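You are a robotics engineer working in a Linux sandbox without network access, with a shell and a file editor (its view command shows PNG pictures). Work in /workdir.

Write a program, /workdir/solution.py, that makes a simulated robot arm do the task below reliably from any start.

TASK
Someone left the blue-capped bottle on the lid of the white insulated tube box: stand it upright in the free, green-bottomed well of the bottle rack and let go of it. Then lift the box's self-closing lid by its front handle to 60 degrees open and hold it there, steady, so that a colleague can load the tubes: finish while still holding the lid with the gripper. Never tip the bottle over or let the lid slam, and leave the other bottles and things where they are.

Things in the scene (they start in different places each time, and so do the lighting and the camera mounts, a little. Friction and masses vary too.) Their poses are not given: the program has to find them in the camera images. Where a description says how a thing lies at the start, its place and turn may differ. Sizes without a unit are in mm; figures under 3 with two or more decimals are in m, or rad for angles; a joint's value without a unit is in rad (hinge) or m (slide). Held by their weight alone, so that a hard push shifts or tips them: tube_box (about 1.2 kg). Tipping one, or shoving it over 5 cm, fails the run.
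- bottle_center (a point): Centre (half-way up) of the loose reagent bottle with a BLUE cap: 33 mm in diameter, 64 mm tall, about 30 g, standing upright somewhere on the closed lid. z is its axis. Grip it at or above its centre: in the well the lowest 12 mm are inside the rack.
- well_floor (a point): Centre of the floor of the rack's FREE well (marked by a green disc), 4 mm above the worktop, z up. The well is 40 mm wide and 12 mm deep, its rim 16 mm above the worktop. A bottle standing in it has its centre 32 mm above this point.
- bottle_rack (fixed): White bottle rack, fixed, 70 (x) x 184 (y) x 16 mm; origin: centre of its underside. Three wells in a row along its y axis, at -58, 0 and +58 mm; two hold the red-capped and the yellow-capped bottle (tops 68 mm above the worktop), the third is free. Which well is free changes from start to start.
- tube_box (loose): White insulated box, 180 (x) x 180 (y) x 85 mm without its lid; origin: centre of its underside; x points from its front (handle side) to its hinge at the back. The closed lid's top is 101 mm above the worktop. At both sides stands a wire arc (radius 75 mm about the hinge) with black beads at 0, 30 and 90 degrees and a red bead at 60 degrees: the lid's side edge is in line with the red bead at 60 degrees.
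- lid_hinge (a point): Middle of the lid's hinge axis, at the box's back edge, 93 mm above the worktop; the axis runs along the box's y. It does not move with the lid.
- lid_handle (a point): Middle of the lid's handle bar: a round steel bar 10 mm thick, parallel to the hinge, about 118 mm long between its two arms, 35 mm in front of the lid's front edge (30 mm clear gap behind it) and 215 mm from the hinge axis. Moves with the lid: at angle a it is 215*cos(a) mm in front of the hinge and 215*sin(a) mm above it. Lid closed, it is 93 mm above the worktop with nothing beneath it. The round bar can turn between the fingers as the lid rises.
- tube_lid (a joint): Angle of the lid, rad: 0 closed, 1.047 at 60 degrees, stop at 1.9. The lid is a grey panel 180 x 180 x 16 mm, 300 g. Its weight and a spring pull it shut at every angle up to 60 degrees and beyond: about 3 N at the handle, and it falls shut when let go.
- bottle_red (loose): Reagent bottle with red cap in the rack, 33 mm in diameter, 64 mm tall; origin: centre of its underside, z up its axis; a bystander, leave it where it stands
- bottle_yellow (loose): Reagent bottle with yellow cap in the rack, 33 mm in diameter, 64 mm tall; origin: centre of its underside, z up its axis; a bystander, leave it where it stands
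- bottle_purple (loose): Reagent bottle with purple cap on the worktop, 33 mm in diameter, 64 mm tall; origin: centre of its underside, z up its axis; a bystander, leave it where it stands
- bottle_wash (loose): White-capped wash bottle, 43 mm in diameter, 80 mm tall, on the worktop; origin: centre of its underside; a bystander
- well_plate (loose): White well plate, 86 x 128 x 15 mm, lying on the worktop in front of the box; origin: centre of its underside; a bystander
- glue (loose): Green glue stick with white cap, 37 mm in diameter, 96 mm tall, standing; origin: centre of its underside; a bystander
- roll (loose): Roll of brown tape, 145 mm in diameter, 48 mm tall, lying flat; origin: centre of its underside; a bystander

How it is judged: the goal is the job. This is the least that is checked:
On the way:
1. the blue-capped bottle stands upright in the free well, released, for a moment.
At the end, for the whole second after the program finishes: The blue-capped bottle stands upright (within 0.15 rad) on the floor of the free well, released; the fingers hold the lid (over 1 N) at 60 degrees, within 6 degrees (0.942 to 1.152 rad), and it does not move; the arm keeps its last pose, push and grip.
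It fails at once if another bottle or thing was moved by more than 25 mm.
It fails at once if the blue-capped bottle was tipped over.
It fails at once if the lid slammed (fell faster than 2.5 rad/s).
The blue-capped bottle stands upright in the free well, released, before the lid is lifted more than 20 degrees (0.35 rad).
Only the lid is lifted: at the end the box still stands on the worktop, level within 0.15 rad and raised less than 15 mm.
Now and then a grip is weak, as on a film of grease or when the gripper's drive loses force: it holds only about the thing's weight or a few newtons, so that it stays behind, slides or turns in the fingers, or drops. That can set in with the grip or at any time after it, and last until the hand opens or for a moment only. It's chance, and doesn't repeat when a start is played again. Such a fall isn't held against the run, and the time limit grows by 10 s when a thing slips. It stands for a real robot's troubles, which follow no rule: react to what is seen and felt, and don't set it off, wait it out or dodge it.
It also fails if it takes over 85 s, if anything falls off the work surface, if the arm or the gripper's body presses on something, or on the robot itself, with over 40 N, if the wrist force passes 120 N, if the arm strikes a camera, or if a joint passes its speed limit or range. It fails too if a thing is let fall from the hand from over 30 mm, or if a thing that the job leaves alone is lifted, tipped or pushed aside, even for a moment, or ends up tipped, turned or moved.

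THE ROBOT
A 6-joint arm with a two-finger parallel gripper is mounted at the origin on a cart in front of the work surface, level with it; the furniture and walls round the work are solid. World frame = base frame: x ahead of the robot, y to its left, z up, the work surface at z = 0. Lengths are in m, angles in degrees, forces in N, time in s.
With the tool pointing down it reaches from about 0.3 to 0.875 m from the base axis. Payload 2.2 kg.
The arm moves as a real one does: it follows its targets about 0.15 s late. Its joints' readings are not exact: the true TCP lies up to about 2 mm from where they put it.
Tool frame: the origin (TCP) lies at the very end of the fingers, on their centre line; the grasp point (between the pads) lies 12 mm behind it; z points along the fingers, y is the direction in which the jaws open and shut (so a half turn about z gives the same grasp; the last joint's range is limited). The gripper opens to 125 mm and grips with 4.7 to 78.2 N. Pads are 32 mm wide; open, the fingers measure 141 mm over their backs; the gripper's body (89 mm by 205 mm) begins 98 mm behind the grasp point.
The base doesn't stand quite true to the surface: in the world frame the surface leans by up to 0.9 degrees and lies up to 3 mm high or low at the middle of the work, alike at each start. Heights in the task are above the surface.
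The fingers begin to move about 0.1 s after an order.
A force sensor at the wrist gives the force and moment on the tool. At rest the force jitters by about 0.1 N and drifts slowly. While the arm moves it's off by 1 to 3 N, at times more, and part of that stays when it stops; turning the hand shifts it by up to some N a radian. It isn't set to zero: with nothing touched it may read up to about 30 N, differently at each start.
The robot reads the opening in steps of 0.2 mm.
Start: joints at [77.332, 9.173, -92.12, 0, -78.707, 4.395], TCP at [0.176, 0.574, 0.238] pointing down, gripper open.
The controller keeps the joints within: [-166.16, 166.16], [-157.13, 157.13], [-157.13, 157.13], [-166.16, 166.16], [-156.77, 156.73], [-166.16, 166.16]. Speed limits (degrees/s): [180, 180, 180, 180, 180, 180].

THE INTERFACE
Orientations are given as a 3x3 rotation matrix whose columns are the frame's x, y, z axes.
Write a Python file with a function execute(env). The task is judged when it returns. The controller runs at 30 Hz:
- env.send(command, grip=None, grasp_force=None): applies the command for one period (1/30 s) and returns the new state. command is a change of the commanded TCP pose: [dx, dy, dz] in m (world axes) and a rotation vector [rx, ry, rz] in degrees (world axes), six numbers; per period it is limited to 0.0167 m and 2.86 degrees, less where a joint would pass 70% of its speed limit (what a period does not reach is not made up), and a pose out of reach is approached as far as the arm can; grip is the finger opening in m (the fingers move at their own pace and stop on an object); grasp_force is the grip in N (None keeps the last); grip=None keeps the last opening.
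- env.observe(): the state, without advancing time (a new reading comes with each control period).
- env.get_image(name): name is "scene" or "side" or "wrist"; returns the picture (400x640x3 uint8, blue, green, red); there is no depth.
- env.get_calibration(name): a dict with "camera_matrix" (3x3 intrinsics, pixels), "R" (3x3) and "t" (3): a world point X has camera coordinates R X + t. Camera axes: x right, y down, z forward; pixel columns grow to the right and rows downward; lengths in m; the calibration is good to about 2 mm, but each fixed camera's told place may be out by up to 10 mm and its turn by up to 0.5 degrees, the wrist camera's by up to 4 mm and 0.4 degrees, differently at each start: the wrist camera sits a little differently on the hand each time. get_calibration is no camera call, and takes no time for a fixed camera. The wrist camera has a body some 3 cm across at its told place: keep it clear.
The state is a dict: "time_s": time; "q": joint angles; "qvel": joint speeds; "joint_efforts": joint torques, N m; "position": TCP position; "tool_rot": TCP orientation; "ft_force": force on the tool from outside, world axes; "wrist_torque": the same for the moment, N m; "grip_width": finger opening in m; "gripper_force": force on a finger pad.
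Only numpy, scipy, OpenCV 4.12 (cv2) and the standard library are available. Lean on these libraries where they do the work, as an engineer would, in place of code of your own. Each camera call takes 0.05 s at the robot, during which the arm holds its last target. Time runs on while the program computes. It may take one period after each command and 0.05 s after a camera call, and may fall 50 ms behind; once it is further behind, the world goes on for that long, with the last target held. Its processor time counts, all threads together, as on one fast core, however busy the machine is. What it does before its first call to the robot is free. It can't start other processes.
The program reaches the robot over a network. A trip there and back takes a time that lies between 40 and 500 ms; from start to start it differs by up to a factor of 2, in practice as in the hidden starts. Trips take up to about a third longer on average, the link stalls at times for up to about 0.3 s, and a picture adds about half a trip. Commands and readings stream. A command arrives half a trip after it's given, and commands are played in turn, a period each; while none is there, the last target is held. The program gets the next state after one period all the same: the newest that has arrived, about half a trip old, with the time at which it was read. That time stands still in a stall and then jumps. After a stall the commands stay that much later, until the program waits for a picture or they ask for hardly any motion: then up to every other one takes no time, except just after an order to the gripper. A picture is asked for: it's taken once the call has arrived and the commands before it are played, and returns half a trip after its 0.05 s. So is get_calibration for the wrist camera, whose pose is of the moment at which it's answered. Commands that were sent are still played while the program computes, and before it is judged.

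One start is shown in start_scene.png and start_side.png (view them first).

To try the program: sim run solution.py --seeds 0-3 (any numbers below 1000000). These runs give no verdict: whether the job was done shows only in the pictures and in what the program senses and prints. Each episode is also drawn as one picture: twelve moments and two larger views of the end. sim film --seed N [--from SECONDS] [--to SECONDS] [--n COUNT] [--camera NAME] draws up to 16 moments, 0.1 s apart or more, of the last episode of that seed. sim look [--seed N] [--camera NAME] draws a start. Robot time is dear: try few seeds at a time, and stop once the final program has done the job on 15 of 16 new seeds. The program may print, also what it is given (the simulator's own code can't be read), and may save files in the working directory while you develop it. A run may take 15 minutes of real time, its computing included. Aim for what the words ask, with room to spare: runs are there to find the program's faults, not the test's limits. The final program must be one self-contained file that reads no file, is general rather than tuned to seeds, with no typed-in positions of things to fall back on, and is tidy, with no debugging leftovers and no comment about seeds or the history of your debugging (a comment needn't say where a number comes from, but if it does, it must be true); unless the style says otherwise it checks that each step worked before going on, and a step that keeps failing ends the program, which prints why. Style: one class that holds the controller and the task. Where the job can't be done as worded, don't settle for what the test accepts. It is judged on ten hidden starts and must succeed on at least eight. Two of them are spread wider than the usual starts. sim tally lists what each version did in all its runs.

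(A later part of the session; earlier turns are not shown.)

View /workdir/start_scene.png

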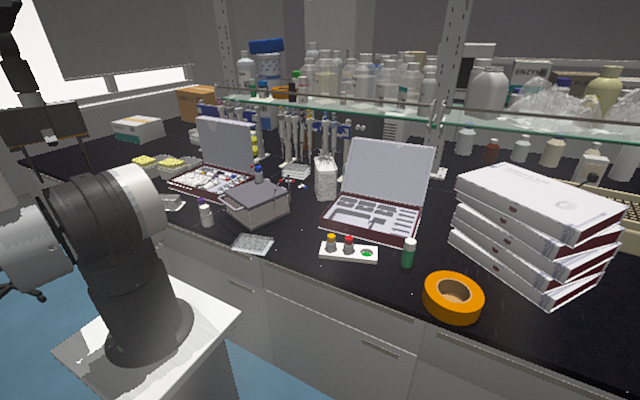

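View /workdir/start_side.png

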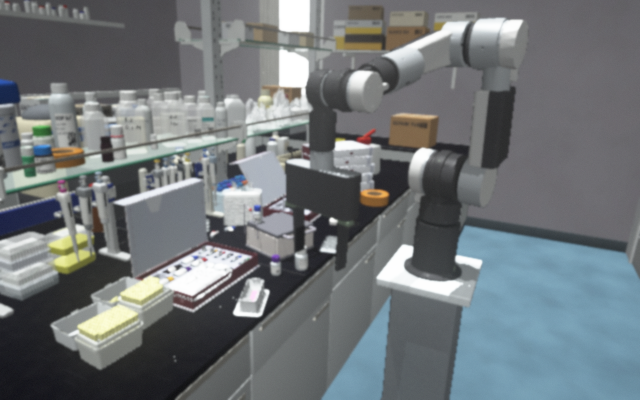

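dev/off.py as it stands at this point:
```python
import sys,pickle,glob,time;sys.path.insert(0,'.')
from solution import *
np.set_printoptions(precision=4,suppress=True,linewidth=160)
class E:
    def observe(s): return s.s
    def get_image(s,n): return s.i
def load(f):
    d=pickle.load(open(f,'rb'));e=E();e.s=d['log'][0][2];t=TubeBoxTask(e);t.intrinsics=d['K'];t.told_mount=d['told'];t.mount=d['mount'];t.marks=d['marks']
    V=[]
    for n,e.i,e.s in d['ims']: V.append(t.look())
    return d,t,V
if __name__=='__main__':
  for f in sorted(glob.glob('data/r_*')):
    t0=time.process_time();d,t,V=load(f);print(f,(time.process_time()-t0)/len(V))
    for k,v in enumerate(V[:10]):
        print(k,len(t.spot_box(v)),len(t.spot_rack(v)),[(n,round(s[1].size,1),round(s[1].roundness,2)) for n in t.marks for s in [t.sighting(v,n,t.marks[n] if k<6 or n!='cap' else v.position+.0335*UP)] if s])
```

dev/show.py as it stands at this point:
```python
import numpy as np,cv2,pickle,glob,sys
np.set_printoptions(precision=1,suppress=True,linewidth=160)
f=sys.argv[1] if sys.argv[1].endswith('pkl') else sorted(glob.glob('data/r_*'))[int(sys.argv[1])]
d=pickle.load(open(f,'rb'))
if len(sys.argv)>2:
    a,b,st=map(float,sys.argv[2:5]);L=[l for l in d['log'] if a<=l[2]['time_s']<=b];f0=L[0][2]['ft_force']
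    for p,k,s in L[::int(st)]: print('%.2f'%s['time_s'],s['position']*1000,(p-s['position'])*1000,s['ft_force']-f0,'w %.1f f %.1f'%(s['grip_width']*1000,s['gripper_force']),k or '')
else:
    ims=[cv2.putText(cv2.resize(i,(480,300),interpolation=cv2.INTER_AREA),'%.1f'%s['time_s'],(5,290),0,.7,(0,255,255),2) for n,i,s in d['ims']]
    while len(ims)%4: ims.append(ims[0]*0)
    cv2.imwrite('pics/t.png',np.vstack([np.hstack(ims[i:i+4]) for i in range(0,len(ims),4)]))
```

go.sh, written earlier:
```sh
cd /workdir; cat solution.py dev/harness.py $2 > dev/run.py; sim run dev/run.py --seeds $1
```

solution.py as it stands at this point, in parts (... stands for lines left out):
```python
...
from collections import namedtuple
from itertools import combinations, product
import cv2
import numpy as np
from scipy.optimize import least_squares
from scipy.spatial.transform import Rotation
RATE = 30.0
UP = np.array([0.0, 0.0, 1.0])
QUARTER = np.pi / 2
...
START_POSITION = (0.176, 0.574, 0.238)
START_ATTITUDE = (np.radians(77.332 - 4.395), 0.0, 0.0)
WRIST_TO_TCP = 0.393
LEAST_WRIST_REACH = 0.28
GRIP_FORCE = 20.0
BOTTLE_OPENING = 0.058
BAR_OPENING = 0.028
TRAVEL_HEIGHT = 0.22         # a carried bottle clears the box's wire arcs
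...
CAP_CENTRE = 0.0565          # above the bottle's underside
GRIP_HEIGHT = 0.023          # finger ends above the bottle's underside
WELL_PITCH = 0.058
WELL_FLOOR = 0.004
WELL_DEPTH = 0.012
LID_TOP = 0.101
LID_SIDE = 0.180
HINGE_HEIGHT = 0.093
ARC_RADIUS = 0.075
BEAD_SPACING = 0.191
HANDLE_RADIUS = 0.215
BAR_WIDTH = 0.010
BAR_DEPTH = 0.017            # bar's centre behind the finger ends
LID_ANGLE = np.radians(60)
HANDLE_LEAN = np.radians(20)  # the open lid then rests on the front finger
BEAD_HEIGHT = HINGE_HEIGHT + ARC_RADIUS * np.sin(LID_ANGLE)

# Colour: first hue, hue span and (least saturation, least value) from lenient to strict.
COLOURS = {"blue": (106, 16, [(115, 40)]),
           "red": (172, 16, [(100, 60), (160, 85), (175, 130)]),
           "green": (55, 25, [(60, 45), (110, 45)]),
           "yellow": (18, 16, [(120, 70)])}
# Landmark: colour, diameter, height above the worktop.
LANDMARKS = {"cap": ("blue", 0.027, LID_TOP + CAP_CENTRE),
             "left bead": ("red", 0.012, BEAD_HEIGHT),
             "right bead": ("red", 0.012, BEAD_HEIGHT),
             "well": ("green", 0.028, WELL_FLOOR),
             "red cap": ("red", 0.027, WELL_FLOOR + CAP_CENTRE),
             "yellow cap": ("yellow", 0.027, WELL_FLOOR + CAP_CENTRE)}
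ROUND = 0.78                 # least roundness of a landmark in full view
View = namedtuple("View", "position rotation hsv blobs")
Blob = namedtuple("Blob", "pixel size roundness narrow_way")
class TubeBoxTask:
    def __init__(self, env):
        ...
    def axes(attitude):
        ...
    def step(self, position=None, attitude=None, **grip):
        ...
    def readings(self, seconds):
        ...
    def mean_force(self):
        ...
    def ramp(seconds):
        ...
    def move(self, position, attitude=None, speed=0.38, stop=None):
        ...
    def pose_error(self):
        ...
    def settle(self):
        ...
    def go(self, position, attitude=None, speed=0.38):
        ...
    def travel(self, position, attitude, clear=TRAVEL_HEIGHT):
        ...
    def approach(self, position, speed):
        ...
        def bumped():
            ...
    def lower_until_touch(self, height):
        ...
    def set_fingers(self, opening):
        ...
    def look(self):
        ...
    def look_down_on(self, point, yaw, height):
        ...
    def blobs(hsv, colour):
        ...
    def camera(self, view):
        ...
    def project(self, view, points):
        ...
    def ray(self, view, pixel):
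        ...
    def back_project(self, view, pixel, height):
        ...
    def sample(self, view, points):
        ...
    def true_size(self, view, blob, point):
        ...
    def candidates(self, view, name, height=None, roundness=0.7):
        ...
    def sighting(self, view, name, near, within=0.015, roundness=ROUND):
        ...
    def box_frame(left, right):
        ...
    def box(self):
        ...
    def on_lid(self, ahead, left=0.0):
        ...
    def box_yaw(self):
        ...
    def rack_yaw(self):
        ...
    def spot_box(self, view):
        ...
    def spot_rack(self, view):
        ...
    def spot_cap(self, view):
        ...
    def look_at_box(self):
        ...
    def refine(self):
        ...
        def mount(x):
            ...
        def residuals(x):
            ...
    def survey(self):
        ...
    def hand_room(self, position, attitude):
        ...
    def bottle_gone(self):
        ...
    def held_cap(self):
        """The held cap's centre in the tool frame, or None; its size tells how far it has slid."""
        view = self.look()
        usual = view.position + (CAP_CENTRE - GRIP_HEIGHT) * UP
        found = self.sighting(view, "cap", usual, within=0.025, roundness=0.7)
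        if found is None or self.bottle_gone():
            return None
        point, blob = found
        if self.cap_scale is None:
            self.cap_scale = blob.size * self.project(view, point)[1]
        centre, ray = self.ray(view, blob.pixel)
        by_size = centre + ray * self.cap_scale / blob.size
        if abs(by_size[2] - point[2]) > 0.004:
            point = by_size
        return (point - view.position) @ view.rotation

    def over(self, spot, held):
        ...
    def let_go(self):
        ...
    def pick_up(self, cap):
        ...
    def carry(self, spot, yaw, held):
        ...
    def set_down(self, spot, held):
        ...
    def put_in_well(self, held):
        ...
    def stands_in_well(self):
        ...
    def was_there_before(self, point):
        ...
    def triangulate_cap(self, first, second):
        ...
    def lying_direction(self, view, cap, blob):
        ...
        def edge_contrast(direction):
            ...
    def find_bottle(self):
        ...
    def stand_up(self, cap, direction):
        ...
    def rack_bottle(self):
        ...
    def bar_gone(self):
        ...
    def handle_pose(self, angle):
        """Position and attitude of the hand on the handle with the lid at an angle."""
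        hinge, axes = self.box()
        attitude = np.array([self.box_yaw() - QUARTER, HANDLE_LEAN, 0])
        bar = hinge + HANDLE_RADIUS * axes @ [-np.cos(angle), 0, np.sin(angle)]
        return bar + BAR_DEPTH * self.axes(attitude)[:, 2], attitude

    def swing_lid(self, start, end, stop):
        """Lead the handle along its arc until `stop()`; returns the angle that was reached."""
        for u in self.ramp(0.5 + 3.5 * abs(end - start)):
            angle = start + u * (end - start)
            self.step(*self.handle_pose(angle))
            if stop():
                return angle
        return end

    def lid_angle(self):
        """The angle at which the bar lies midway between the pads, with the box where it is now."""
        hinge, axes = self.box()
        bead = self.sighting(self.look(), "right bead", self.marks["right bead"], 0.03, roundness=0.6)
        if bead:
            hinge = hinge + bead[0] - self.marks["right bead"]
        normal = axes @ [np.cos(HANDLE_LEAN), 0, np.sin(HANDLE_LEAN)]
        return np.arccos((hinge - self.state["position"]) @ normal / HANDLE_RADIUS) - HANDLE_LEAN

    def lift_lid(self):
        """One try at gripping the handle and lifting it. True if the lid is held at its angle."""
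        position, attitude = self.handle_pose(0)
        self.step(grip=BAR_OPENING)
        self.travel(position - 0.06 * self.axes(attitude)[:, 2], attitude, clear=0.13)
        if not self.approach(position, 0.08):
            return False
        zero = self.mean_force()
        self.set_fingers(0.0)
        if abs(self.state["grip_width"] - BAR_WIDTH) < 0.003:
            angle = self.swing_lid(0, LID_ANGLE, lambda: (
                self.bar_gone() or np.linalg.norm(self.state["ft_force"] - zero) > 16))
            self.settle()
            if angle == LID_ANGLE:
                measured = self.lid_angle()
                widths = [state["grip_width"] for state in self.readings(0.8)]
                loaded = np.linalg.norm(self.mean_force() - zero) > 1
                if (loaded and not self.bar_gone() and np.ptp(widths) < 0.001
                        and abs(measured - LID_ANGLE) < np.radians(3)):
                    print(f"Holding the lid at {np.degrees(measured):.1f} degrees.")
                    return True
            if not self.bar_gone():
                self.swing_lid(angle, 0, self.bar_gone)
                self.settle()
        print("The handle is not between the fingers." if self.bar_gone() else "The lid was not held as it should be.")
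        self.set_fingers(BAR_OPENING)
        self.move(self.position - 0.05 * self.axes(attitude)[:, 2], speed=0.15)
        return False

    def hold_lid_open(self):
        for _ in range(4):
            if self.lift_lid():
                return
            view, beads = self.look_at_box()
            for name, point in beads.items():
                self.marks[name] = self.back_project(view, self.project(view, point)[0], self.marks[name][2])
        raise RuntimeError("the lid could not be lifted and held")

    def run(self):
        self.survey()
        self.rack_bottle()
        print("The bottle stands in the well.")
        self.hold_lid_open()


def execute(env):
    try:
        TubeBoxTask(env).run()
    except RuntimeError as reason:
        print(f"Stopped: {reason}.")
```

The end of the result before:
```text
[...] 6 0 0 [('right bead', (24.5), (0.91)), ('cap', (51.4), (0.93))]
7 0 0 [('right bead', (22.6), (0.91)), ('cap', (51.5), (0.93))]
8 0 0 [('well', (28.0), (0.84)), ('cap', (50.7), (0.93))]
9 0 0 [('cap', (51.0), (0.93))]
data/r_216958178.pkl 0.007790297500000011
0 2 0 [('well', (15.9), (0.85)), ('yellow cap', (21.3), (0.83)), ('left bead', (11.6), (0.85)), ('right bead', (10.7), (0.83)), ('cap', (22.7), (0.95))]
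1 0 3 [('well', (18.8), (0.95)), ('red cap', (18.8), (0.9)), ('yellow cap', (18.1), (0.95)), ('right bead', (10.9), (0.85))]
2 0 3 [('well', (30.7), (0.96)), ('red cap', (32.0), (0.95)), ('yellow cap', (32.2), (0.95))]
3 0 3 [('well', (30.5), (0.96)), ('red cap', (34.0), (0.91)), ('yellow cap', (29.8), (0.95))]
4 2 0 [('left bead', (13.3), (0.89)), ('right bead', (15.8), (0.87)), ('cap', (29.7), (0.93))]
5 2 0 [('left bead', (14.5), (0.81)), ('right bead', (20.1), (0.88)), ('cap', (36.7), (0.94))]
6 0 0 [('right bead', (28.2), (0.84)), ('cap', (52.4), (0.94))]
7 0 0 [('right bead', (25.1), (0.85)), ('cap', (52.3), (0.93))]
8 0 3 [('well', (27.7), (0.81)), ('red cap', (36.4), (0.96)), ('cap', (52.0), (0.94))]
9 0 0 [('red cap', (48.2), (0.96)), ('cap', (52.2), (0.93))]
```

```bash
cd /workdir; sed -i 's/if abs(by_size\[2\] - point\[2\]) > 0.004/if abs(by_size[2] - point[2]) > 0.006/' solution.py; sh dev/go.sh 2,3,7,9 2>&1 | grep -v drawn
```

```text
seed 2: ran (38.13 s)
  peaks (forces smoothed over 0.04 s; joint_speed as a share of its limit): {'wrist_N': 10.77, 'joint_speed': 0.5}
  printed:
      [16.1] held_cap [-0.0003  0.0002 -0.0335]
      [17.2] held_cap [-0.0003  0.0002 -0.0335]
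      [21.4] held_cap [-0.0005  0.0001 -0.0335]
      [24.6] lower_until_touch -1.0
      [24.8] held_cap [-0.0005  0.0001 -0.0335]
    The bottle stands in the well.
    Holding the lid at 57.3 degrees.
      bead shift [10.6254  0.9516  0.    ] width 0.009455999999999999 19.999965727329254
    data/r_217435221.pkl t=36.8 mount [ 1.9961 -0.5494 -1.4269] yaws 14 6
seed 3: ran (37.19 s, 0.05 s of it while the program computed)
  peaks (forces smoothed over 0.04 s; joint_speed as a share of its limit): {'wrist_N': 9.01, 'joint_speed': 0.49}
  printed:
      [16.0] held_cap [-0.0008  0.0008 -0.0335]
      [17.0] held_cap [-0.0008  0.0008 -0.0335]
      [20.8] held_cap [-0.0002  0.0008 -0.0335]
      [23.5] lower_until_touch 2.4
      [23.7] held_cap [-0.0002  0.0007 -0.0335]
    The bottle stands in the well.
    Holding the lid at 57.1 degrees.
      bead shift [11.1803 -0.1323  0.    ] width 0.009455999999999999 20.000052452087402
    data/r_217434219.pkl t=35.8 mount [-1.3272  0.3058  1.1237] yaws 5 13
seed 7: stopped at 85.00 s: out of time (85.0 s)
  peaks (forces smoothed over 0.04 s; joint_speed as a share of its limit): {'wrist_N': 23.95, 'joint_speed': 0.48}
  printed:
      [17.5] held_cap [-0.0009  0.001  -0.0335]
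      [18.6] held_cap [-0.0008  0.001  -0.0335]
      [23.1] held_cap [-0.0013  0.0009 -0.0335]
      [26.5] lower_until_touch -1.7
      [26.8] held_cap [-0.0009  0.0012 -0.0335]
    The bottle stands in the well.
    The lid was not held as it should be.
    The lid was not held as it should be.
seed 9: ran (39.46 s)
  peaks (forces smoothed over 0.04 s; joint_speed as a share of its limit): {'wrist_N': 10.75, 'joint_speed': 0.49}
  printed:
      [16.6] held_cap [ 0.0002 -0.0003 -0.0335]
      [17.8] held_cap [ 0.0002 -0.0003 -0.0335]
      [22.3] held_cap [-0.0001 -0.0003 -0.0335]
      [25.1] lower_until_touch 2.5
      [25.4] held_cap [-0.0046  0.0005 -0.0245]
    The bottle stands in the well.
    Holding the lid at 57.1 degrees.
      bead shift [11.1095  3.1173  0.    ] width 0.009455999999999999 19.999933540821075
    data/r_217439377.pkl t=38.1 mount [-1.2696 -2.2993  0.6929] yaws 22 -1
4 run
```

```bash
cd /workdir; python3 - <<'E'
import sys;sys.path.insert(0,'dev')
from off import *
o=[]
for f in ['data/r_217435221.pkl','data/r_217439377.pkl','data/r_216955533.pkl']:
    d,t,V=load(f);im=d['ims'][-1][1].copy();v=V[-1];h,a=t.box()
    im=cv2.resize(im,None,fx=2,fy=2,interpolation=2)
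    for p in [t.marks['right bead'],t.marks['left bead'],h+a@[-.18,-.09,-.008],h+a@[-.18,.09,-.008]]:
        cv2.drawMarker(im,tuple((t.project(v,p)[0]*2+.5).round().astype(int)),(0,255,0))
    o.append(im[100:660,400:1000])
d,t,V=load('data/r_217439377.pkl')
b=[cv2.resize(d['ims'][k][1][170:310,260:410],None,fx=4,fy=4,interpolation=2) for k in(7,8,9)]
cv2.imwrite('pics/t.png',np.vstack([np.hstack(o),np.hstack(b)]))
E
python3 dev/show.py data/r_217435221.pkl 30 37 5; python3 dev/show.py data/r_217439377.pkl 23.5 26 2; ls pics | tail -30
```

View /workdir/pics/t.png

```text
30.02 [472.3  88.9  76.3] [ 1.2  0.6 -1.2] [0. 0. 0.] w 28.0 f 0.0 
30.19 [473.1  89.1  75.5] [ 0.3  0.5 -0.4] [0.  0.5 0.4] w 28.0 f 0.0 
30.36 [473.2  89.1  75.5] [ 0.2  0.5 -0.4] [0.  0.6 0.6] w 28.0 f 0.0 
30.52 [473.2  89.1  75.4] [ 0.3  0.5 -0.3] [-0.1  0.7  0.3] w 28.0 f 0.0 
30.69 [473.1  89.1  75.2] [ 0.4  0.5 -0.1] [0.  0.5 0.5] w 13.0 f 0.0 
30.86 [473.2  89.1  75.3] [ 0.2  0.5 -0.2] [0.  0.7 0.8] w 9.5 f 20.0 
31.02 [473.2  89.1  75.3] [0.2 0.5 0.8] [-0.3  0.4  0.3] w 9.5 f 20.0 
31.19 [473.2  89.1  75.4] [0.2 0.5 3.8] [-0.7  0.3 -0. ] w 9.5 f 20.0 
31.36 [473.2  89.1  77.3] [0.4 0.5 6.7] [ 1.2  0.5 -2.6] w 9.5 f 20.0 
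31.52 [473.3  89.1  81.7] [0.7 0.6 8.8] [ 1.1  1.7 -3.3] w 9.5 f 20.0 
31.69 [473.4  89.2  87.6] [ 1.2  0.7 10.9] [ 0.5  1.5 -3.3] w 9.5 f 20.0 
31.86 [473.9  89.3  94.9] [ 2.   0.9 12.8] [ 0.6  1.6 -3.4] w 9.5 f 20.0 
32.02 [474.6  89.5 103.3] [ 3.   1.1 14.5] [-1.1  2.  -3.2] w 9.5 f 20.0 
32.19 [475.9  89.8 113. ] [ 4.1  1.5 16. ] [-1.   1.9 -3.6] w 9.5 f 20.0 
32.35 [478.   90.2 123.1] [ 5.3  1.9 17.5] [-1.8  1.7 -2.4] w 9.5 f 20.0 
32.48 [480.5  90.8 131.8] [ 6.9  2.3 20.7] [-1.9  0.7 -3. ] w 9.5 f 20.0 
32.69 [485.6  92.2 146.5] [ 6.8  2.2 18.1] [-1.2  0.5 -2.8] w 9.5 f 20.0 
32.86 [488.9  93.  156.1] [ 9.3  2.8 20.6] [-0.8  1.1 -4. ] w 9.5 f 20.0 
33.02 [493.8  94.3 168.4] [10.9  3.2 19.9] [-1.9  0.7 -2.7] w 9.5 f 20.0 
33.19 [499.5  95.8 179.9] [12.4  3.5 19.7] [-1.2  0.2 -3.2] w 9.5 f 20.0 
33.36 [506.3  97.5 191.3] [13.3  3.8 18.7] [-1.5  0.5 -3.6] w 9.5 f 20.0 
33.52 [513.6  99.3 202.2] [14.   4.  17.5] [-2.5 -0.1 -3.1] w 9.5 f 20.0 
33.69 [521.4 101.3 212.5] [14.4  4.1 15.9] [-2.7  0.2 -3.5] w 9.5 f 20.0 
33.87 [529.9 103.5 222.4] [13.9  4.  13.8] [-2.9  0.4 -2.7] w 9.5 f 20.0 
34.02 [537.6 105.4 230.4] [13.9  4.  12.4] [-2.   0.1 -3.9] w 9.5 f 20.0 
34.19 [545.5 107.4 237.9] [13.1  3.8 10.6] [-1.5  0.6 -3.1] w 9.5 f 20.0 
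34.36 [553.1 109.4 244.3] [11.9  3.4  8.8] [-2.7  0.2 -2.9] w 9.5 f 20.0 
34.47 [557.6 110.5 247.9] [12.6  3.6  8.7] [-1.7  0.1 -4.1] w 9.5 f 20.0 
34.69 [565.9 112.6 253.9] [8.3 2.6 5.3] [-1.1  0.5 -4.3] w 9.5 f 20.0 
34.86 [569.7 113.6 256.6] [7.1 2.2 4.2] [-1.4 -0.1 -4.2] w 9.5 f 20.0 
35.02 [573.8 114.7 259.3] [3.8 1.4 2. ] [-1.8  0.3 -4.6] w 9.5 f 20.0 
35.20 [576.5 115.3 260.9] [1.2 0.7 0.4] [-1.6  0.3 -4.6] w 9.5 f 20.0 
35.36 [577.3 115.5 261.5] [ 0.3  0.5 -0.2] [-1.6  0.4 -4.5] w 9.5 f 20.0 
35.73 [577.6 115.6 261.7] [ 0.1  0.4 -0.4] [-1.   0.  -5.4] w 9.5 f 20.0 
35.90 [577.6 115.6 261.7] [-0.   0.4 -0.4] [-0.8  0.1 -5.5] w 9.5 f 20.0 
36.07 [577.6 115.6 261.7] [-0.   0.4 -0.4] [-1.   0.2 -5.5] w 9.5 f 20.0 
36.23 [577.7 115.6 261.7] [-0.   0.4 -0.4] [-0.6  0.1 -5.8] w 9.5 f 20.0 
36.40 [577.7 115.7 261.7] [-0.1  0.3 -0.4] [-0.7  0.2 -5.9] w 9.5 f 20.0 
36.57 [577.7 115.6 261.7] [-0.1  0.4 -0.4] [-0.6  0.1 -5.6] w 9.5 f 20.0 
23.52 [ 495.5 -325.6   43.9] [-0.1  0.5 -1.5] [0. 0. 0.] w 31.7 f 20.0 
23.59 [ 495.4 -325.6   43.8] [ 0.   0.4 -2.3] [-0.5  0.3 -0.1] w 31.7 f 20.0 
23.66 [ 495.4 -325.6   43.8] [-0.   0.5 -3.2] [-0.4  0.1 -0.3] w 31.7 f 20.0 
23.73 [ 495.6 -325.7   43.8] [-0.2  0.6 -4.2] [-0.3  0.1 -0. ] w 31.7 f 20.0 
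23.79 [ 495.9 -325.8   43.6] [-0.5  0.7 -4.9] [-0.3  0.1 -0.1] w 31.7 f 20.0 
23.86 [ 495.9 -325.9   42.9] [-0.5  0.7 -5.1] [-0.2 -0.3 -0.5] w 31.7 f 20.0 
23.93 [ 495.9 -325.9   42. ] [-0.5  0.7 -5.2] [-0.2  0.3 -0.1] w 31.7 f 20.0 
23.99 [ 495.7 -325.7   40.9] [-0.3  0.6 -5. ] [ 0.   0.  -0.1] w 31.7 f 20.0 
24.06 [ 495.5 -325.6   39.8] [-0.1  0.5 -4.8] [-0.4  0.  -0.3] w 31.7 f 20.0 
24.12 [ 495.4 -325.6   38.9] [-0.   0.5 -4.9] [-0.8 -0.1 -0.3] w 31.7 f 20.0 
24.19 [ 495.5 -325.6   37.9] [-0.1  0.5 -4.8] [-0.5 -0.1 -0.5] w 31.7 f 20.0 
24.26 [ 495.4 -325.6   37. ] [-0.   0.5 -4.8] [-0.3  0.1 -0.4] w 31.7 f 20.0 
24.32 [ 495.4 -325.6   36.1] [-0.   0.5 -4.9] [-0.4  0.1  0. ] w 31.7 f 20.0 
24.39 [ 495.4 -325.6   35.1] [-0.   0.5 -4.7] [-0.2 -0.1 -0.2] w 31.7 f 20.0 
24.46 [ 495.4 -325.6   34.1] [-0.   0.5 -4.2] [-0.  -0.  -0.3] w 31.7 f 20.0 
24.52 [ 495.4 -325.6   33.2] [-0.   0.4 -3.7] [-0.2 -0.  -0.5] w 31.7 f 20.0 
24.59 [ 495.4 -325.6   32.3] [-0.   0.5 -3.1] [-0.4  0.2 -0.4] w 31.7 f 20.0 
24.65 [ 495.4 -325.6   31.5] [ 0.   0.5 -2.7] [-0.6 -0.1 -0.2] w 31.7 f 20.0 
24.73 [ 495.3 -325.5   30.7] [ 0.1  0.4 -2.4] [-0.3  0.1 -0.1] w 31.7 f 20.0 
24.79 [ 495.4 -325.6   30.3] [ 0.   0.4 -2.3] [-0.5  0.3 -0. ] w 31.7 f 20.0 
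24.82 [ 495.4 -325.6   30.1] [-0.   0.4 -2.6] [-0.4  0.2 -0.4] w 31.7 f 20.0 
24.93 [ 495.5 -325.7   29.9] [-0.1  0.6 -2.8] [-1.1  0.4  3.3] w 31.7 f 20.0 
24.99 [ 495.6 -325.7   30. ] [-0.2  0.6 -1.7] [-1.4  1.1  5.8] w 31.7 f 20.0 
25.06 [ 495.7 -325.8   29.9] [-0.3  0.7 -0. ] [-1.9  1.3  7.6] w 31.7 f 20.0 
25.44 [ 495.9 -326.    29.9] [-0.5  0.8  0.3] [-1.4  0.6  4.8] w 31.7 f 20.0 {'grip': 0.058, 'grasp_force': 20.0}
25.50 [ 495.9 -326.    29.9] [-0.5  0.8  0.3] [-1.1  0.2  3.6] w 31.7 f 20.0 
25.52 [ 495.9 -326.    30. ] [-0.5  0.9  0.3] [-0.7  0.   3.1] w 31.7 f 20.0 
25.63 [ 495.9 -325.9   30. ] [-0.5  0.8  0.3] [-0.1 -0.2  1.3] w 31.7 f 20.0 
25.71 [ 495.5 -325.6   30. ] [-0.1  0.5  0.3] [-0.1 -0.   0.1] w 36.2 f 0.0 
25.77 [ 495.2 -325.5   30. ] [0.2 0.4 0.2] [-0.5 -0.1  0.1] w 50.0 f 0.0 
25.84 [ 495.4 -325.6   30.3] [ 0.   0.5 -0. ] [-0.6 -0.1 -0. ] w 56.1 f 0.0 
25.90 [ 495.4 -325.6   30.4] [0.  0.4 0.5] [-0.2 -0.   0.3] w 57.5 f 0.0 
25.98 [ 495.3 -325.6   30.5] [0.1 0.4 5. ] [-0.4  0.   0. ] w 57.9 f 0.0 
film_13_2.png
film_13_3.png
film_13_7.png
film_13_9.png
film_3_0.png
film_4_1.png
film_9_2.png
film_9_3.png
film_9_4.png
film_9_5.png
film_9_6.png
look_1.png
look_10.png
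look_11.png
look_12.png
look_2.png
look_3.png
look_4.png
look_5.png
look_6.png
look_7.png
look_8.png
look_9.png
part_0_3.png
t.png
t1.png
```

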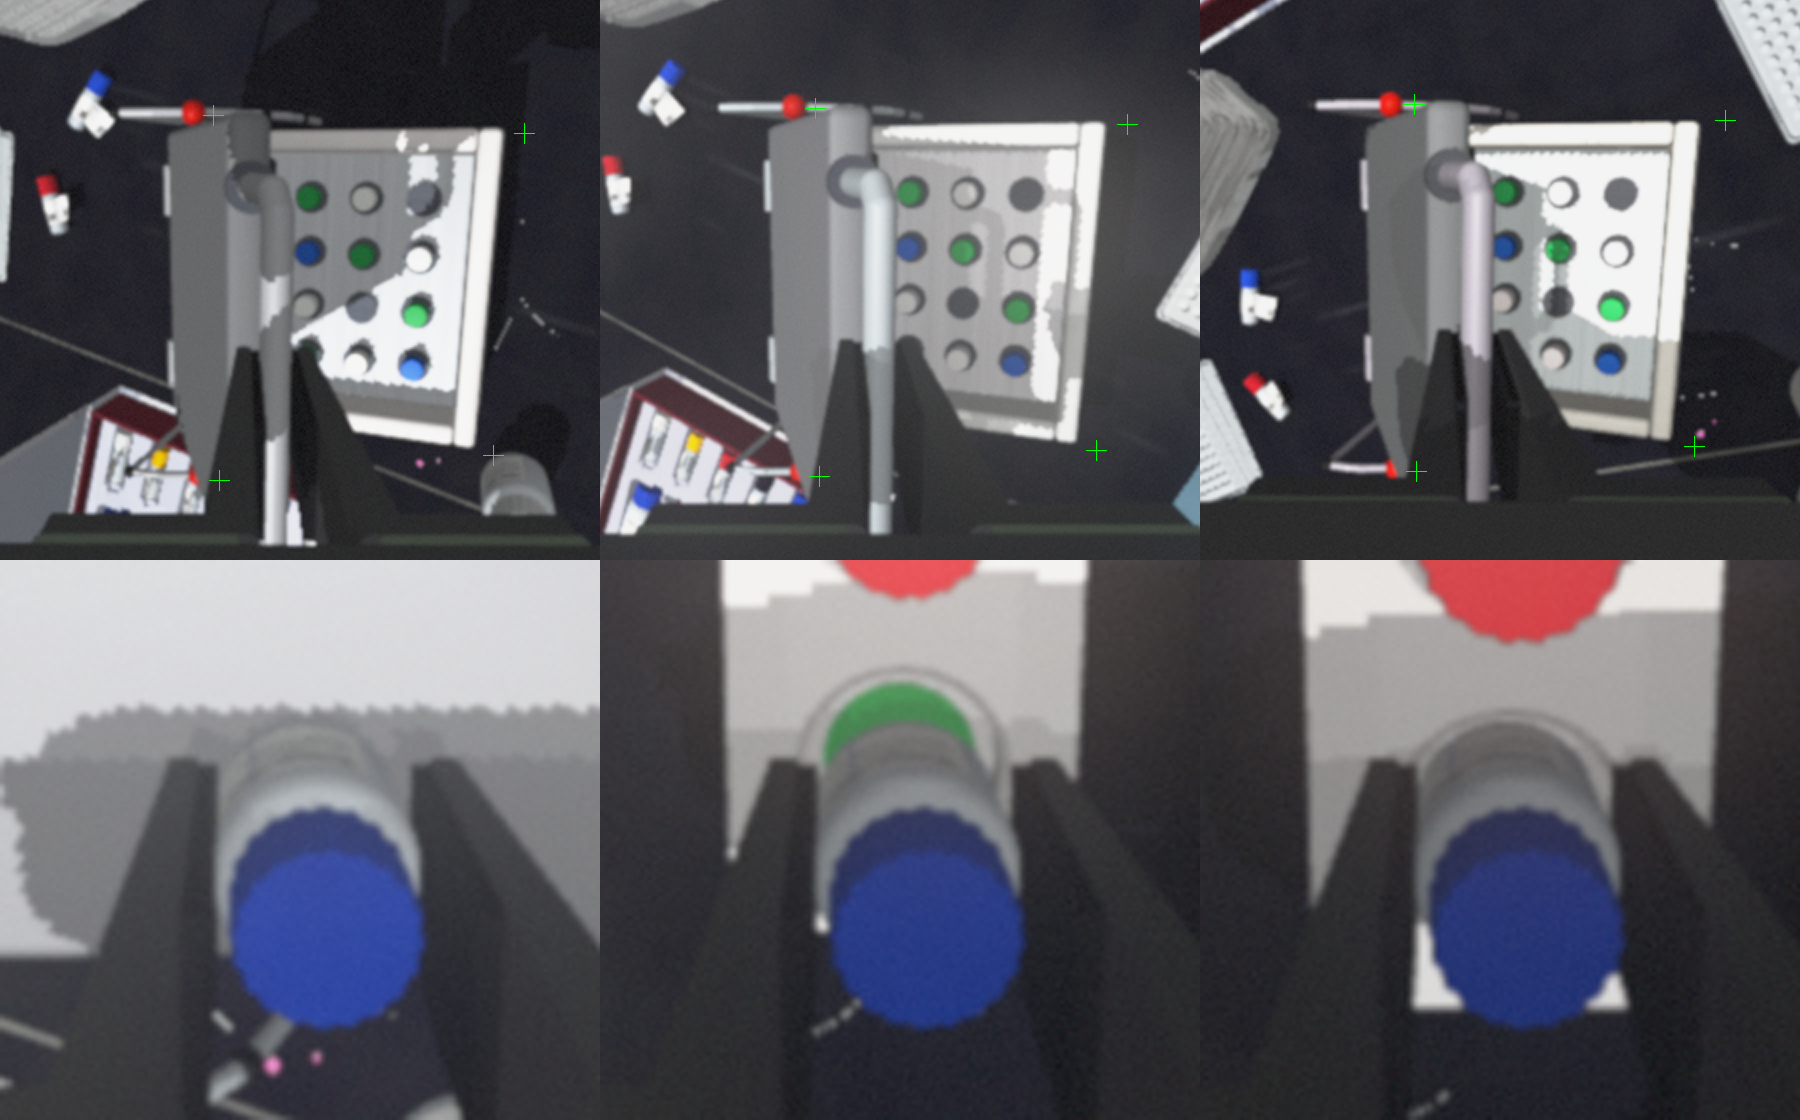

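```bash
cd /workdir; python3 - <<'E'
import sys;sys.path.insert(0,'dev')
from off import *
d,t,V=load('data/r_217439377.pkl')
print(V[9].hsv[218:240,341].T);print(V[9].hsv[250:295:2,360].T)
for f in sorted(glob.glob('data/r_*')):
    d,t,V=load(f);h=V[0].hsv;print(f,h[20,420],h[20,200],V[2].hsv[220,320],V[3].hsv[100,560])
E
sim film --seed 7 --from 30 --to 60 --n 12 --camera side
```

View /workdir/pics/film_13_7.png

```text
[[  0   0 170 150 130 120 110 128 100 105 108 113 115 116 116 118 118 117 118 118 119 116]
 [ 11  11   8   3   8   5   7   9  12  12  10   8  13  36  71 102 107 103 111 115 103 120]
 [ 97  96 100  97 101 105 112 118 126 127 127 126 122 107  90  80  81  84  85  82  84  87]]
[[117 115 115 115 115 113 115 115 115 115 114 115 115 117 116 135 130 116 125 125 123 113 120]
 [142 157 166 166 163 177 166 170 168 177 185 180 138  77  25   3   7  41  36  36  55  59  50]
 [ 95 115 118 120 119 117 118 117 117 115 113 116 122 133 175 204 108  44  42  42  42  39  41]]
data/r_216889874.pkl [  8   7 147] [ 90   1 195] [100  75 215] [100  78 173]
data/r_216931881.pkl [102   6 199] [ 99  13 142] [ 90   4 118] [115  36  43]
data/r_216955533.pkl [ 90   4 216] [111  36  50] [116  39  46] [101  87 149]
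data/r_216957712.pkl [110   4 206] [102   7 185] [108  54  47] [102  81 170]
data/r_216958178.pkl [ 40   4 204] [ 90   6 137] [111  58  44] [100  77 169]
data/r_217434219.pkl [ 90   6 214] [105  12  88] [116  46  44] [100  85 168]
data/r_217435221.pkl [102   6 198] [ 98  11 188] [101  84 171] [101  84 167]
data/r_217439377.pkl [ 15   2 210] [124  27  65] [115  26  59] [100  80 166]
picture: /workdir/pics/part_1_7.png
```

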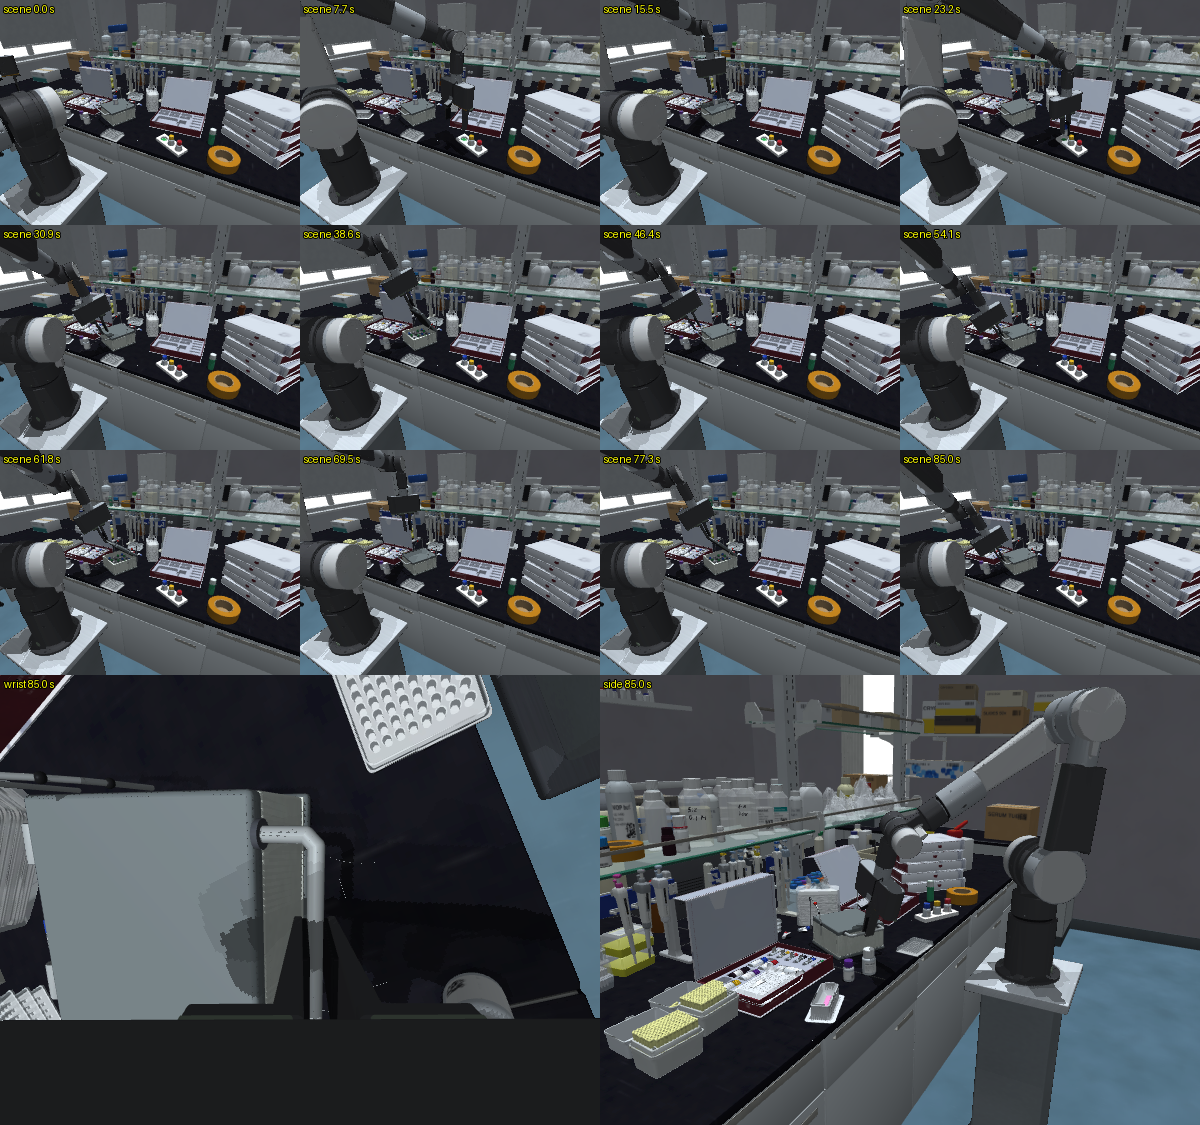

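```bash
cd /workdir; python3 - <<'E'
s=open('solution.py').read()
s=s.replace('"blue": (106, 16, [(115, 40)])','"blue": (107, 16, [(85, 55), (120, 40)])')
s=s.replace("BAR_DEPTH = 0.017            # bar's centre behind the finger ends","BAR_DEPTH = 0.019            # bar's centre behind the finger ends, lid shut")
s=s.replace('''        """Position and attitude of the hand on the handle with the lid at an angle."""
''','''        """Position and attitude of the hand on the handle with the lid at an angle.
        The turning bar rolls along the front pad, towards the finger ends."""
''')
s=s.replace("return bar + BAR_DEPTH * self.axes(attitude)[:, 2], attitude","return bar + (BAR_DEPTH - angle * BAR_WIDTH / 2) * self.axes(attitude)[:, 2], attitude")
a=s.index("    def swing_lid");b=s.index("    def hold_lid_open")
s=s[:a]+'''    def swing_lid(self, start, end, stop):
        """Lead the handle along its arc until `stop()`; returns the angle that was reached."""
        for u in self.ramp(0.5 + 3.5 * abs(end - start)):
            angle = start + u * (end - start)
            self.step(*self.handle_pose(angle))
            if self.bar_gone() or stop():
                break
        self.settle()
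        return angle

    def lid_angle(self):
        """The angle at which the bar lies midway between the pads, with the box where it is now."""
        hinge, axes = self.box()
        bead = self.sighting(self.look(), "right bead", self.marks["right bead"], 0.03, roundness=0.6)
        if bead:
            hinge = hinge + bead[0] - self.marks["right bead"]
        normal = axes @ [np.cos(HANDLE_LEAN), 0, np.sin(HANDLE_LEAN)]
        return np.arccos((hinge - self.state["position"]) @ normal / HANDLE_RADIUS) - HANDLE_LEAN

    def raise_gripped_lid(self, zero):
        """Lift the gripped handle. True if the lid then rests steadily at its angle;
        if not, and the bar is still in the fingers, the lid is gently shut again."""
        def load():
            return self.state["ft_force"] - zero

        def jammed():
            return np.linalg.norm(load()) > 16

        angle = self.swing_lid(0, LID_ANGLE, jammed)
        for _ in range(3):
            if self.bar_gone() or jammed():
                break
            error = LID_ANGLE - self.lid_angle()
            if abs(error) > np.radians(2):
                angle = self.swing_lid(angle, angle + error, jammed)
                continue
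            widths = [state["grip_width"] for state in self.readings(0.8)]
            if np.ptp(widths) < 0.001 and not self.bar_gone() and np.linalg.norm(load()) > 1:
                print(f"Holding the lid at {np.degrees(LID_ANGLE - error):.1f} degrees.")
                return True
        if not self.bar_gone():
            angle = self.swing_lid(angle, min(angle, 0.08), lambda: False)
            self.swing_lid(angle, 0, lambda: load()[2] > 2)
        return False

    def lift_lid(self):
        """One try at gripping the handle and lifting it. True if the lid is held at its angle."""
        position, attitude = self.handle_pose(0)
        fingers = self.axes(attitude)[:, 2]
        self.step(grip=BAR_OPENING)
        self.travel(position - 0.06 * fingers, attitude, clear=0.13)
        if not self.approach(position, 0.08):
            return False
        zero = self.mean_force()
        self.set_fingers(0.0)
        if abs(self.state["grip_width"] - BAR_WIDTH) < 0.003 and self.raise_gripped_lid(zero):
            return True
        print("The handle is not between the fingers." if self.bar_gone() else "The lid was not held steady.")
        self.set_fingers(BAR_OPENING)
        self.move(self.position - 0.05 * fingers, speed=0.15)
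        return False

'''+s[b:]
open('solution.py','w').write(s)
E
sh dev/go.sh 7,9,10,11 2>&1 | grep -v drawn
```

```text
seed 7: ran (41.03 s)
  peaks (forces smoothed over 0.04 s; joint_speed as a share of its limit): {'wrist_N': 12.58, 'joint_speed': 0.48}
  printed:
      [17.5] held_cap [-0.0012  0.0012 -0.0335]
      [18.6] held_cap [ 0.0002  0.0014 -0.0335]
      [23.1] held_cap [ 0.0001  0.0012 -0.0335]
      [26.4] lower_until_touch -1.0
      [26.7] held_cap [ 0.0002  0.0013 -0.0335]
    The bottle stands in the well.
    Holding the lid at 59.2 degrees.
      bead shift [ 2.8559 -1.9265  0.    ] width 0.009455999999999999 19.999792277812958
    data/r_217591613.pkl t=39.6 mount [-1.3727  1.1398 -0.2589] yaws -24 -26
seed 9: ran (39.34 s)
  peaks (forces smoothed over 0.04 s; joint_speed as a share of its limit): {'wrist_N': 11.07, 'joint_speed': 0.49}
  printed:
      [16.6] held_cap [-0.0005 -0.0003 -0.0335]
      [17.8] held_cap [-0.0005 -0.0003 -0.0335]
      [22.3] held_cap [-0.0006 -0.0004 -0.0335]
      [25.1] lower_until_touch 2.4
      [25.4] held_cap [-0.0003 -0.0003 -0.0335]
    The bottle stands in the well.
    Holding the lid at 59.4 degrees.
      bead shift [ 2.3401 -1.0186  0.    ] width 0.009455999999999999 19.999018907546997
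    data/r_217592674.pkl t=38.0 mount [-1.3071 -2.2957  0.6194] yaws 22 -1
seed 10: ran (39.11 s, 0.06 s of it while the program computed)
  peaks (forces smoothed over 0.04 s; joint_speed as a share of its limit): {'wrist_N': 13.65, 'joint_speed': 0.5}
  printed:
      [16.9] held_cap [-0.0005  0.0009 -0.0335]
      [18.0] held_cap [-0.0006  0.0009 -0.0335]
      [22.0] held_cap [-0.0004  0.0009 -0.0335]
      [25.3] lower_until_touch -1.0
      [25.6] held_cap [-0.0004  0.0009 -0.0335]
    The bottle stands in the well.
    Holding the lid at 59.3 degrees.
      bead shift [ 2.2188 -0.7435 -0.    ] width 0.009455999999999999 19.999220967292786
    data/r_217590720.pkl t=37.7 mount [ 1.4682  2.4185 -1.4754] yaws 20 5
seed 11: ran (41.93 s)
  peaks (forces smoothed over 0.04 s; joint_speed as a share of its limit): {'wrist_N': 11.0, 'joint_speed': 0.49}
  printed:
      [17.3] held_cap [-0.0002  0.0003 -0.0335]
      [18.3] held_cap [-0.0002  0.0003 -0.0335]
      [22.9] held_cap [-0.0001  0.0003 -0.0335]
      [26.0] lower_until_touch 0.5
      [26.3] held_cap [ 0.      0.0004 -0.0335]
    The bottle stands in the well.
    Holding the lid at 59.6 degrees.
      bead shift [ 4.1368 -2.1268 -0.    ] width 0.009455999999999999 19.99949187040329
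    data/r_217592266.pkl t=40.6 mount [ 1.4986 -0.6411 -1.1256] yaws -28 -24
4 run
```

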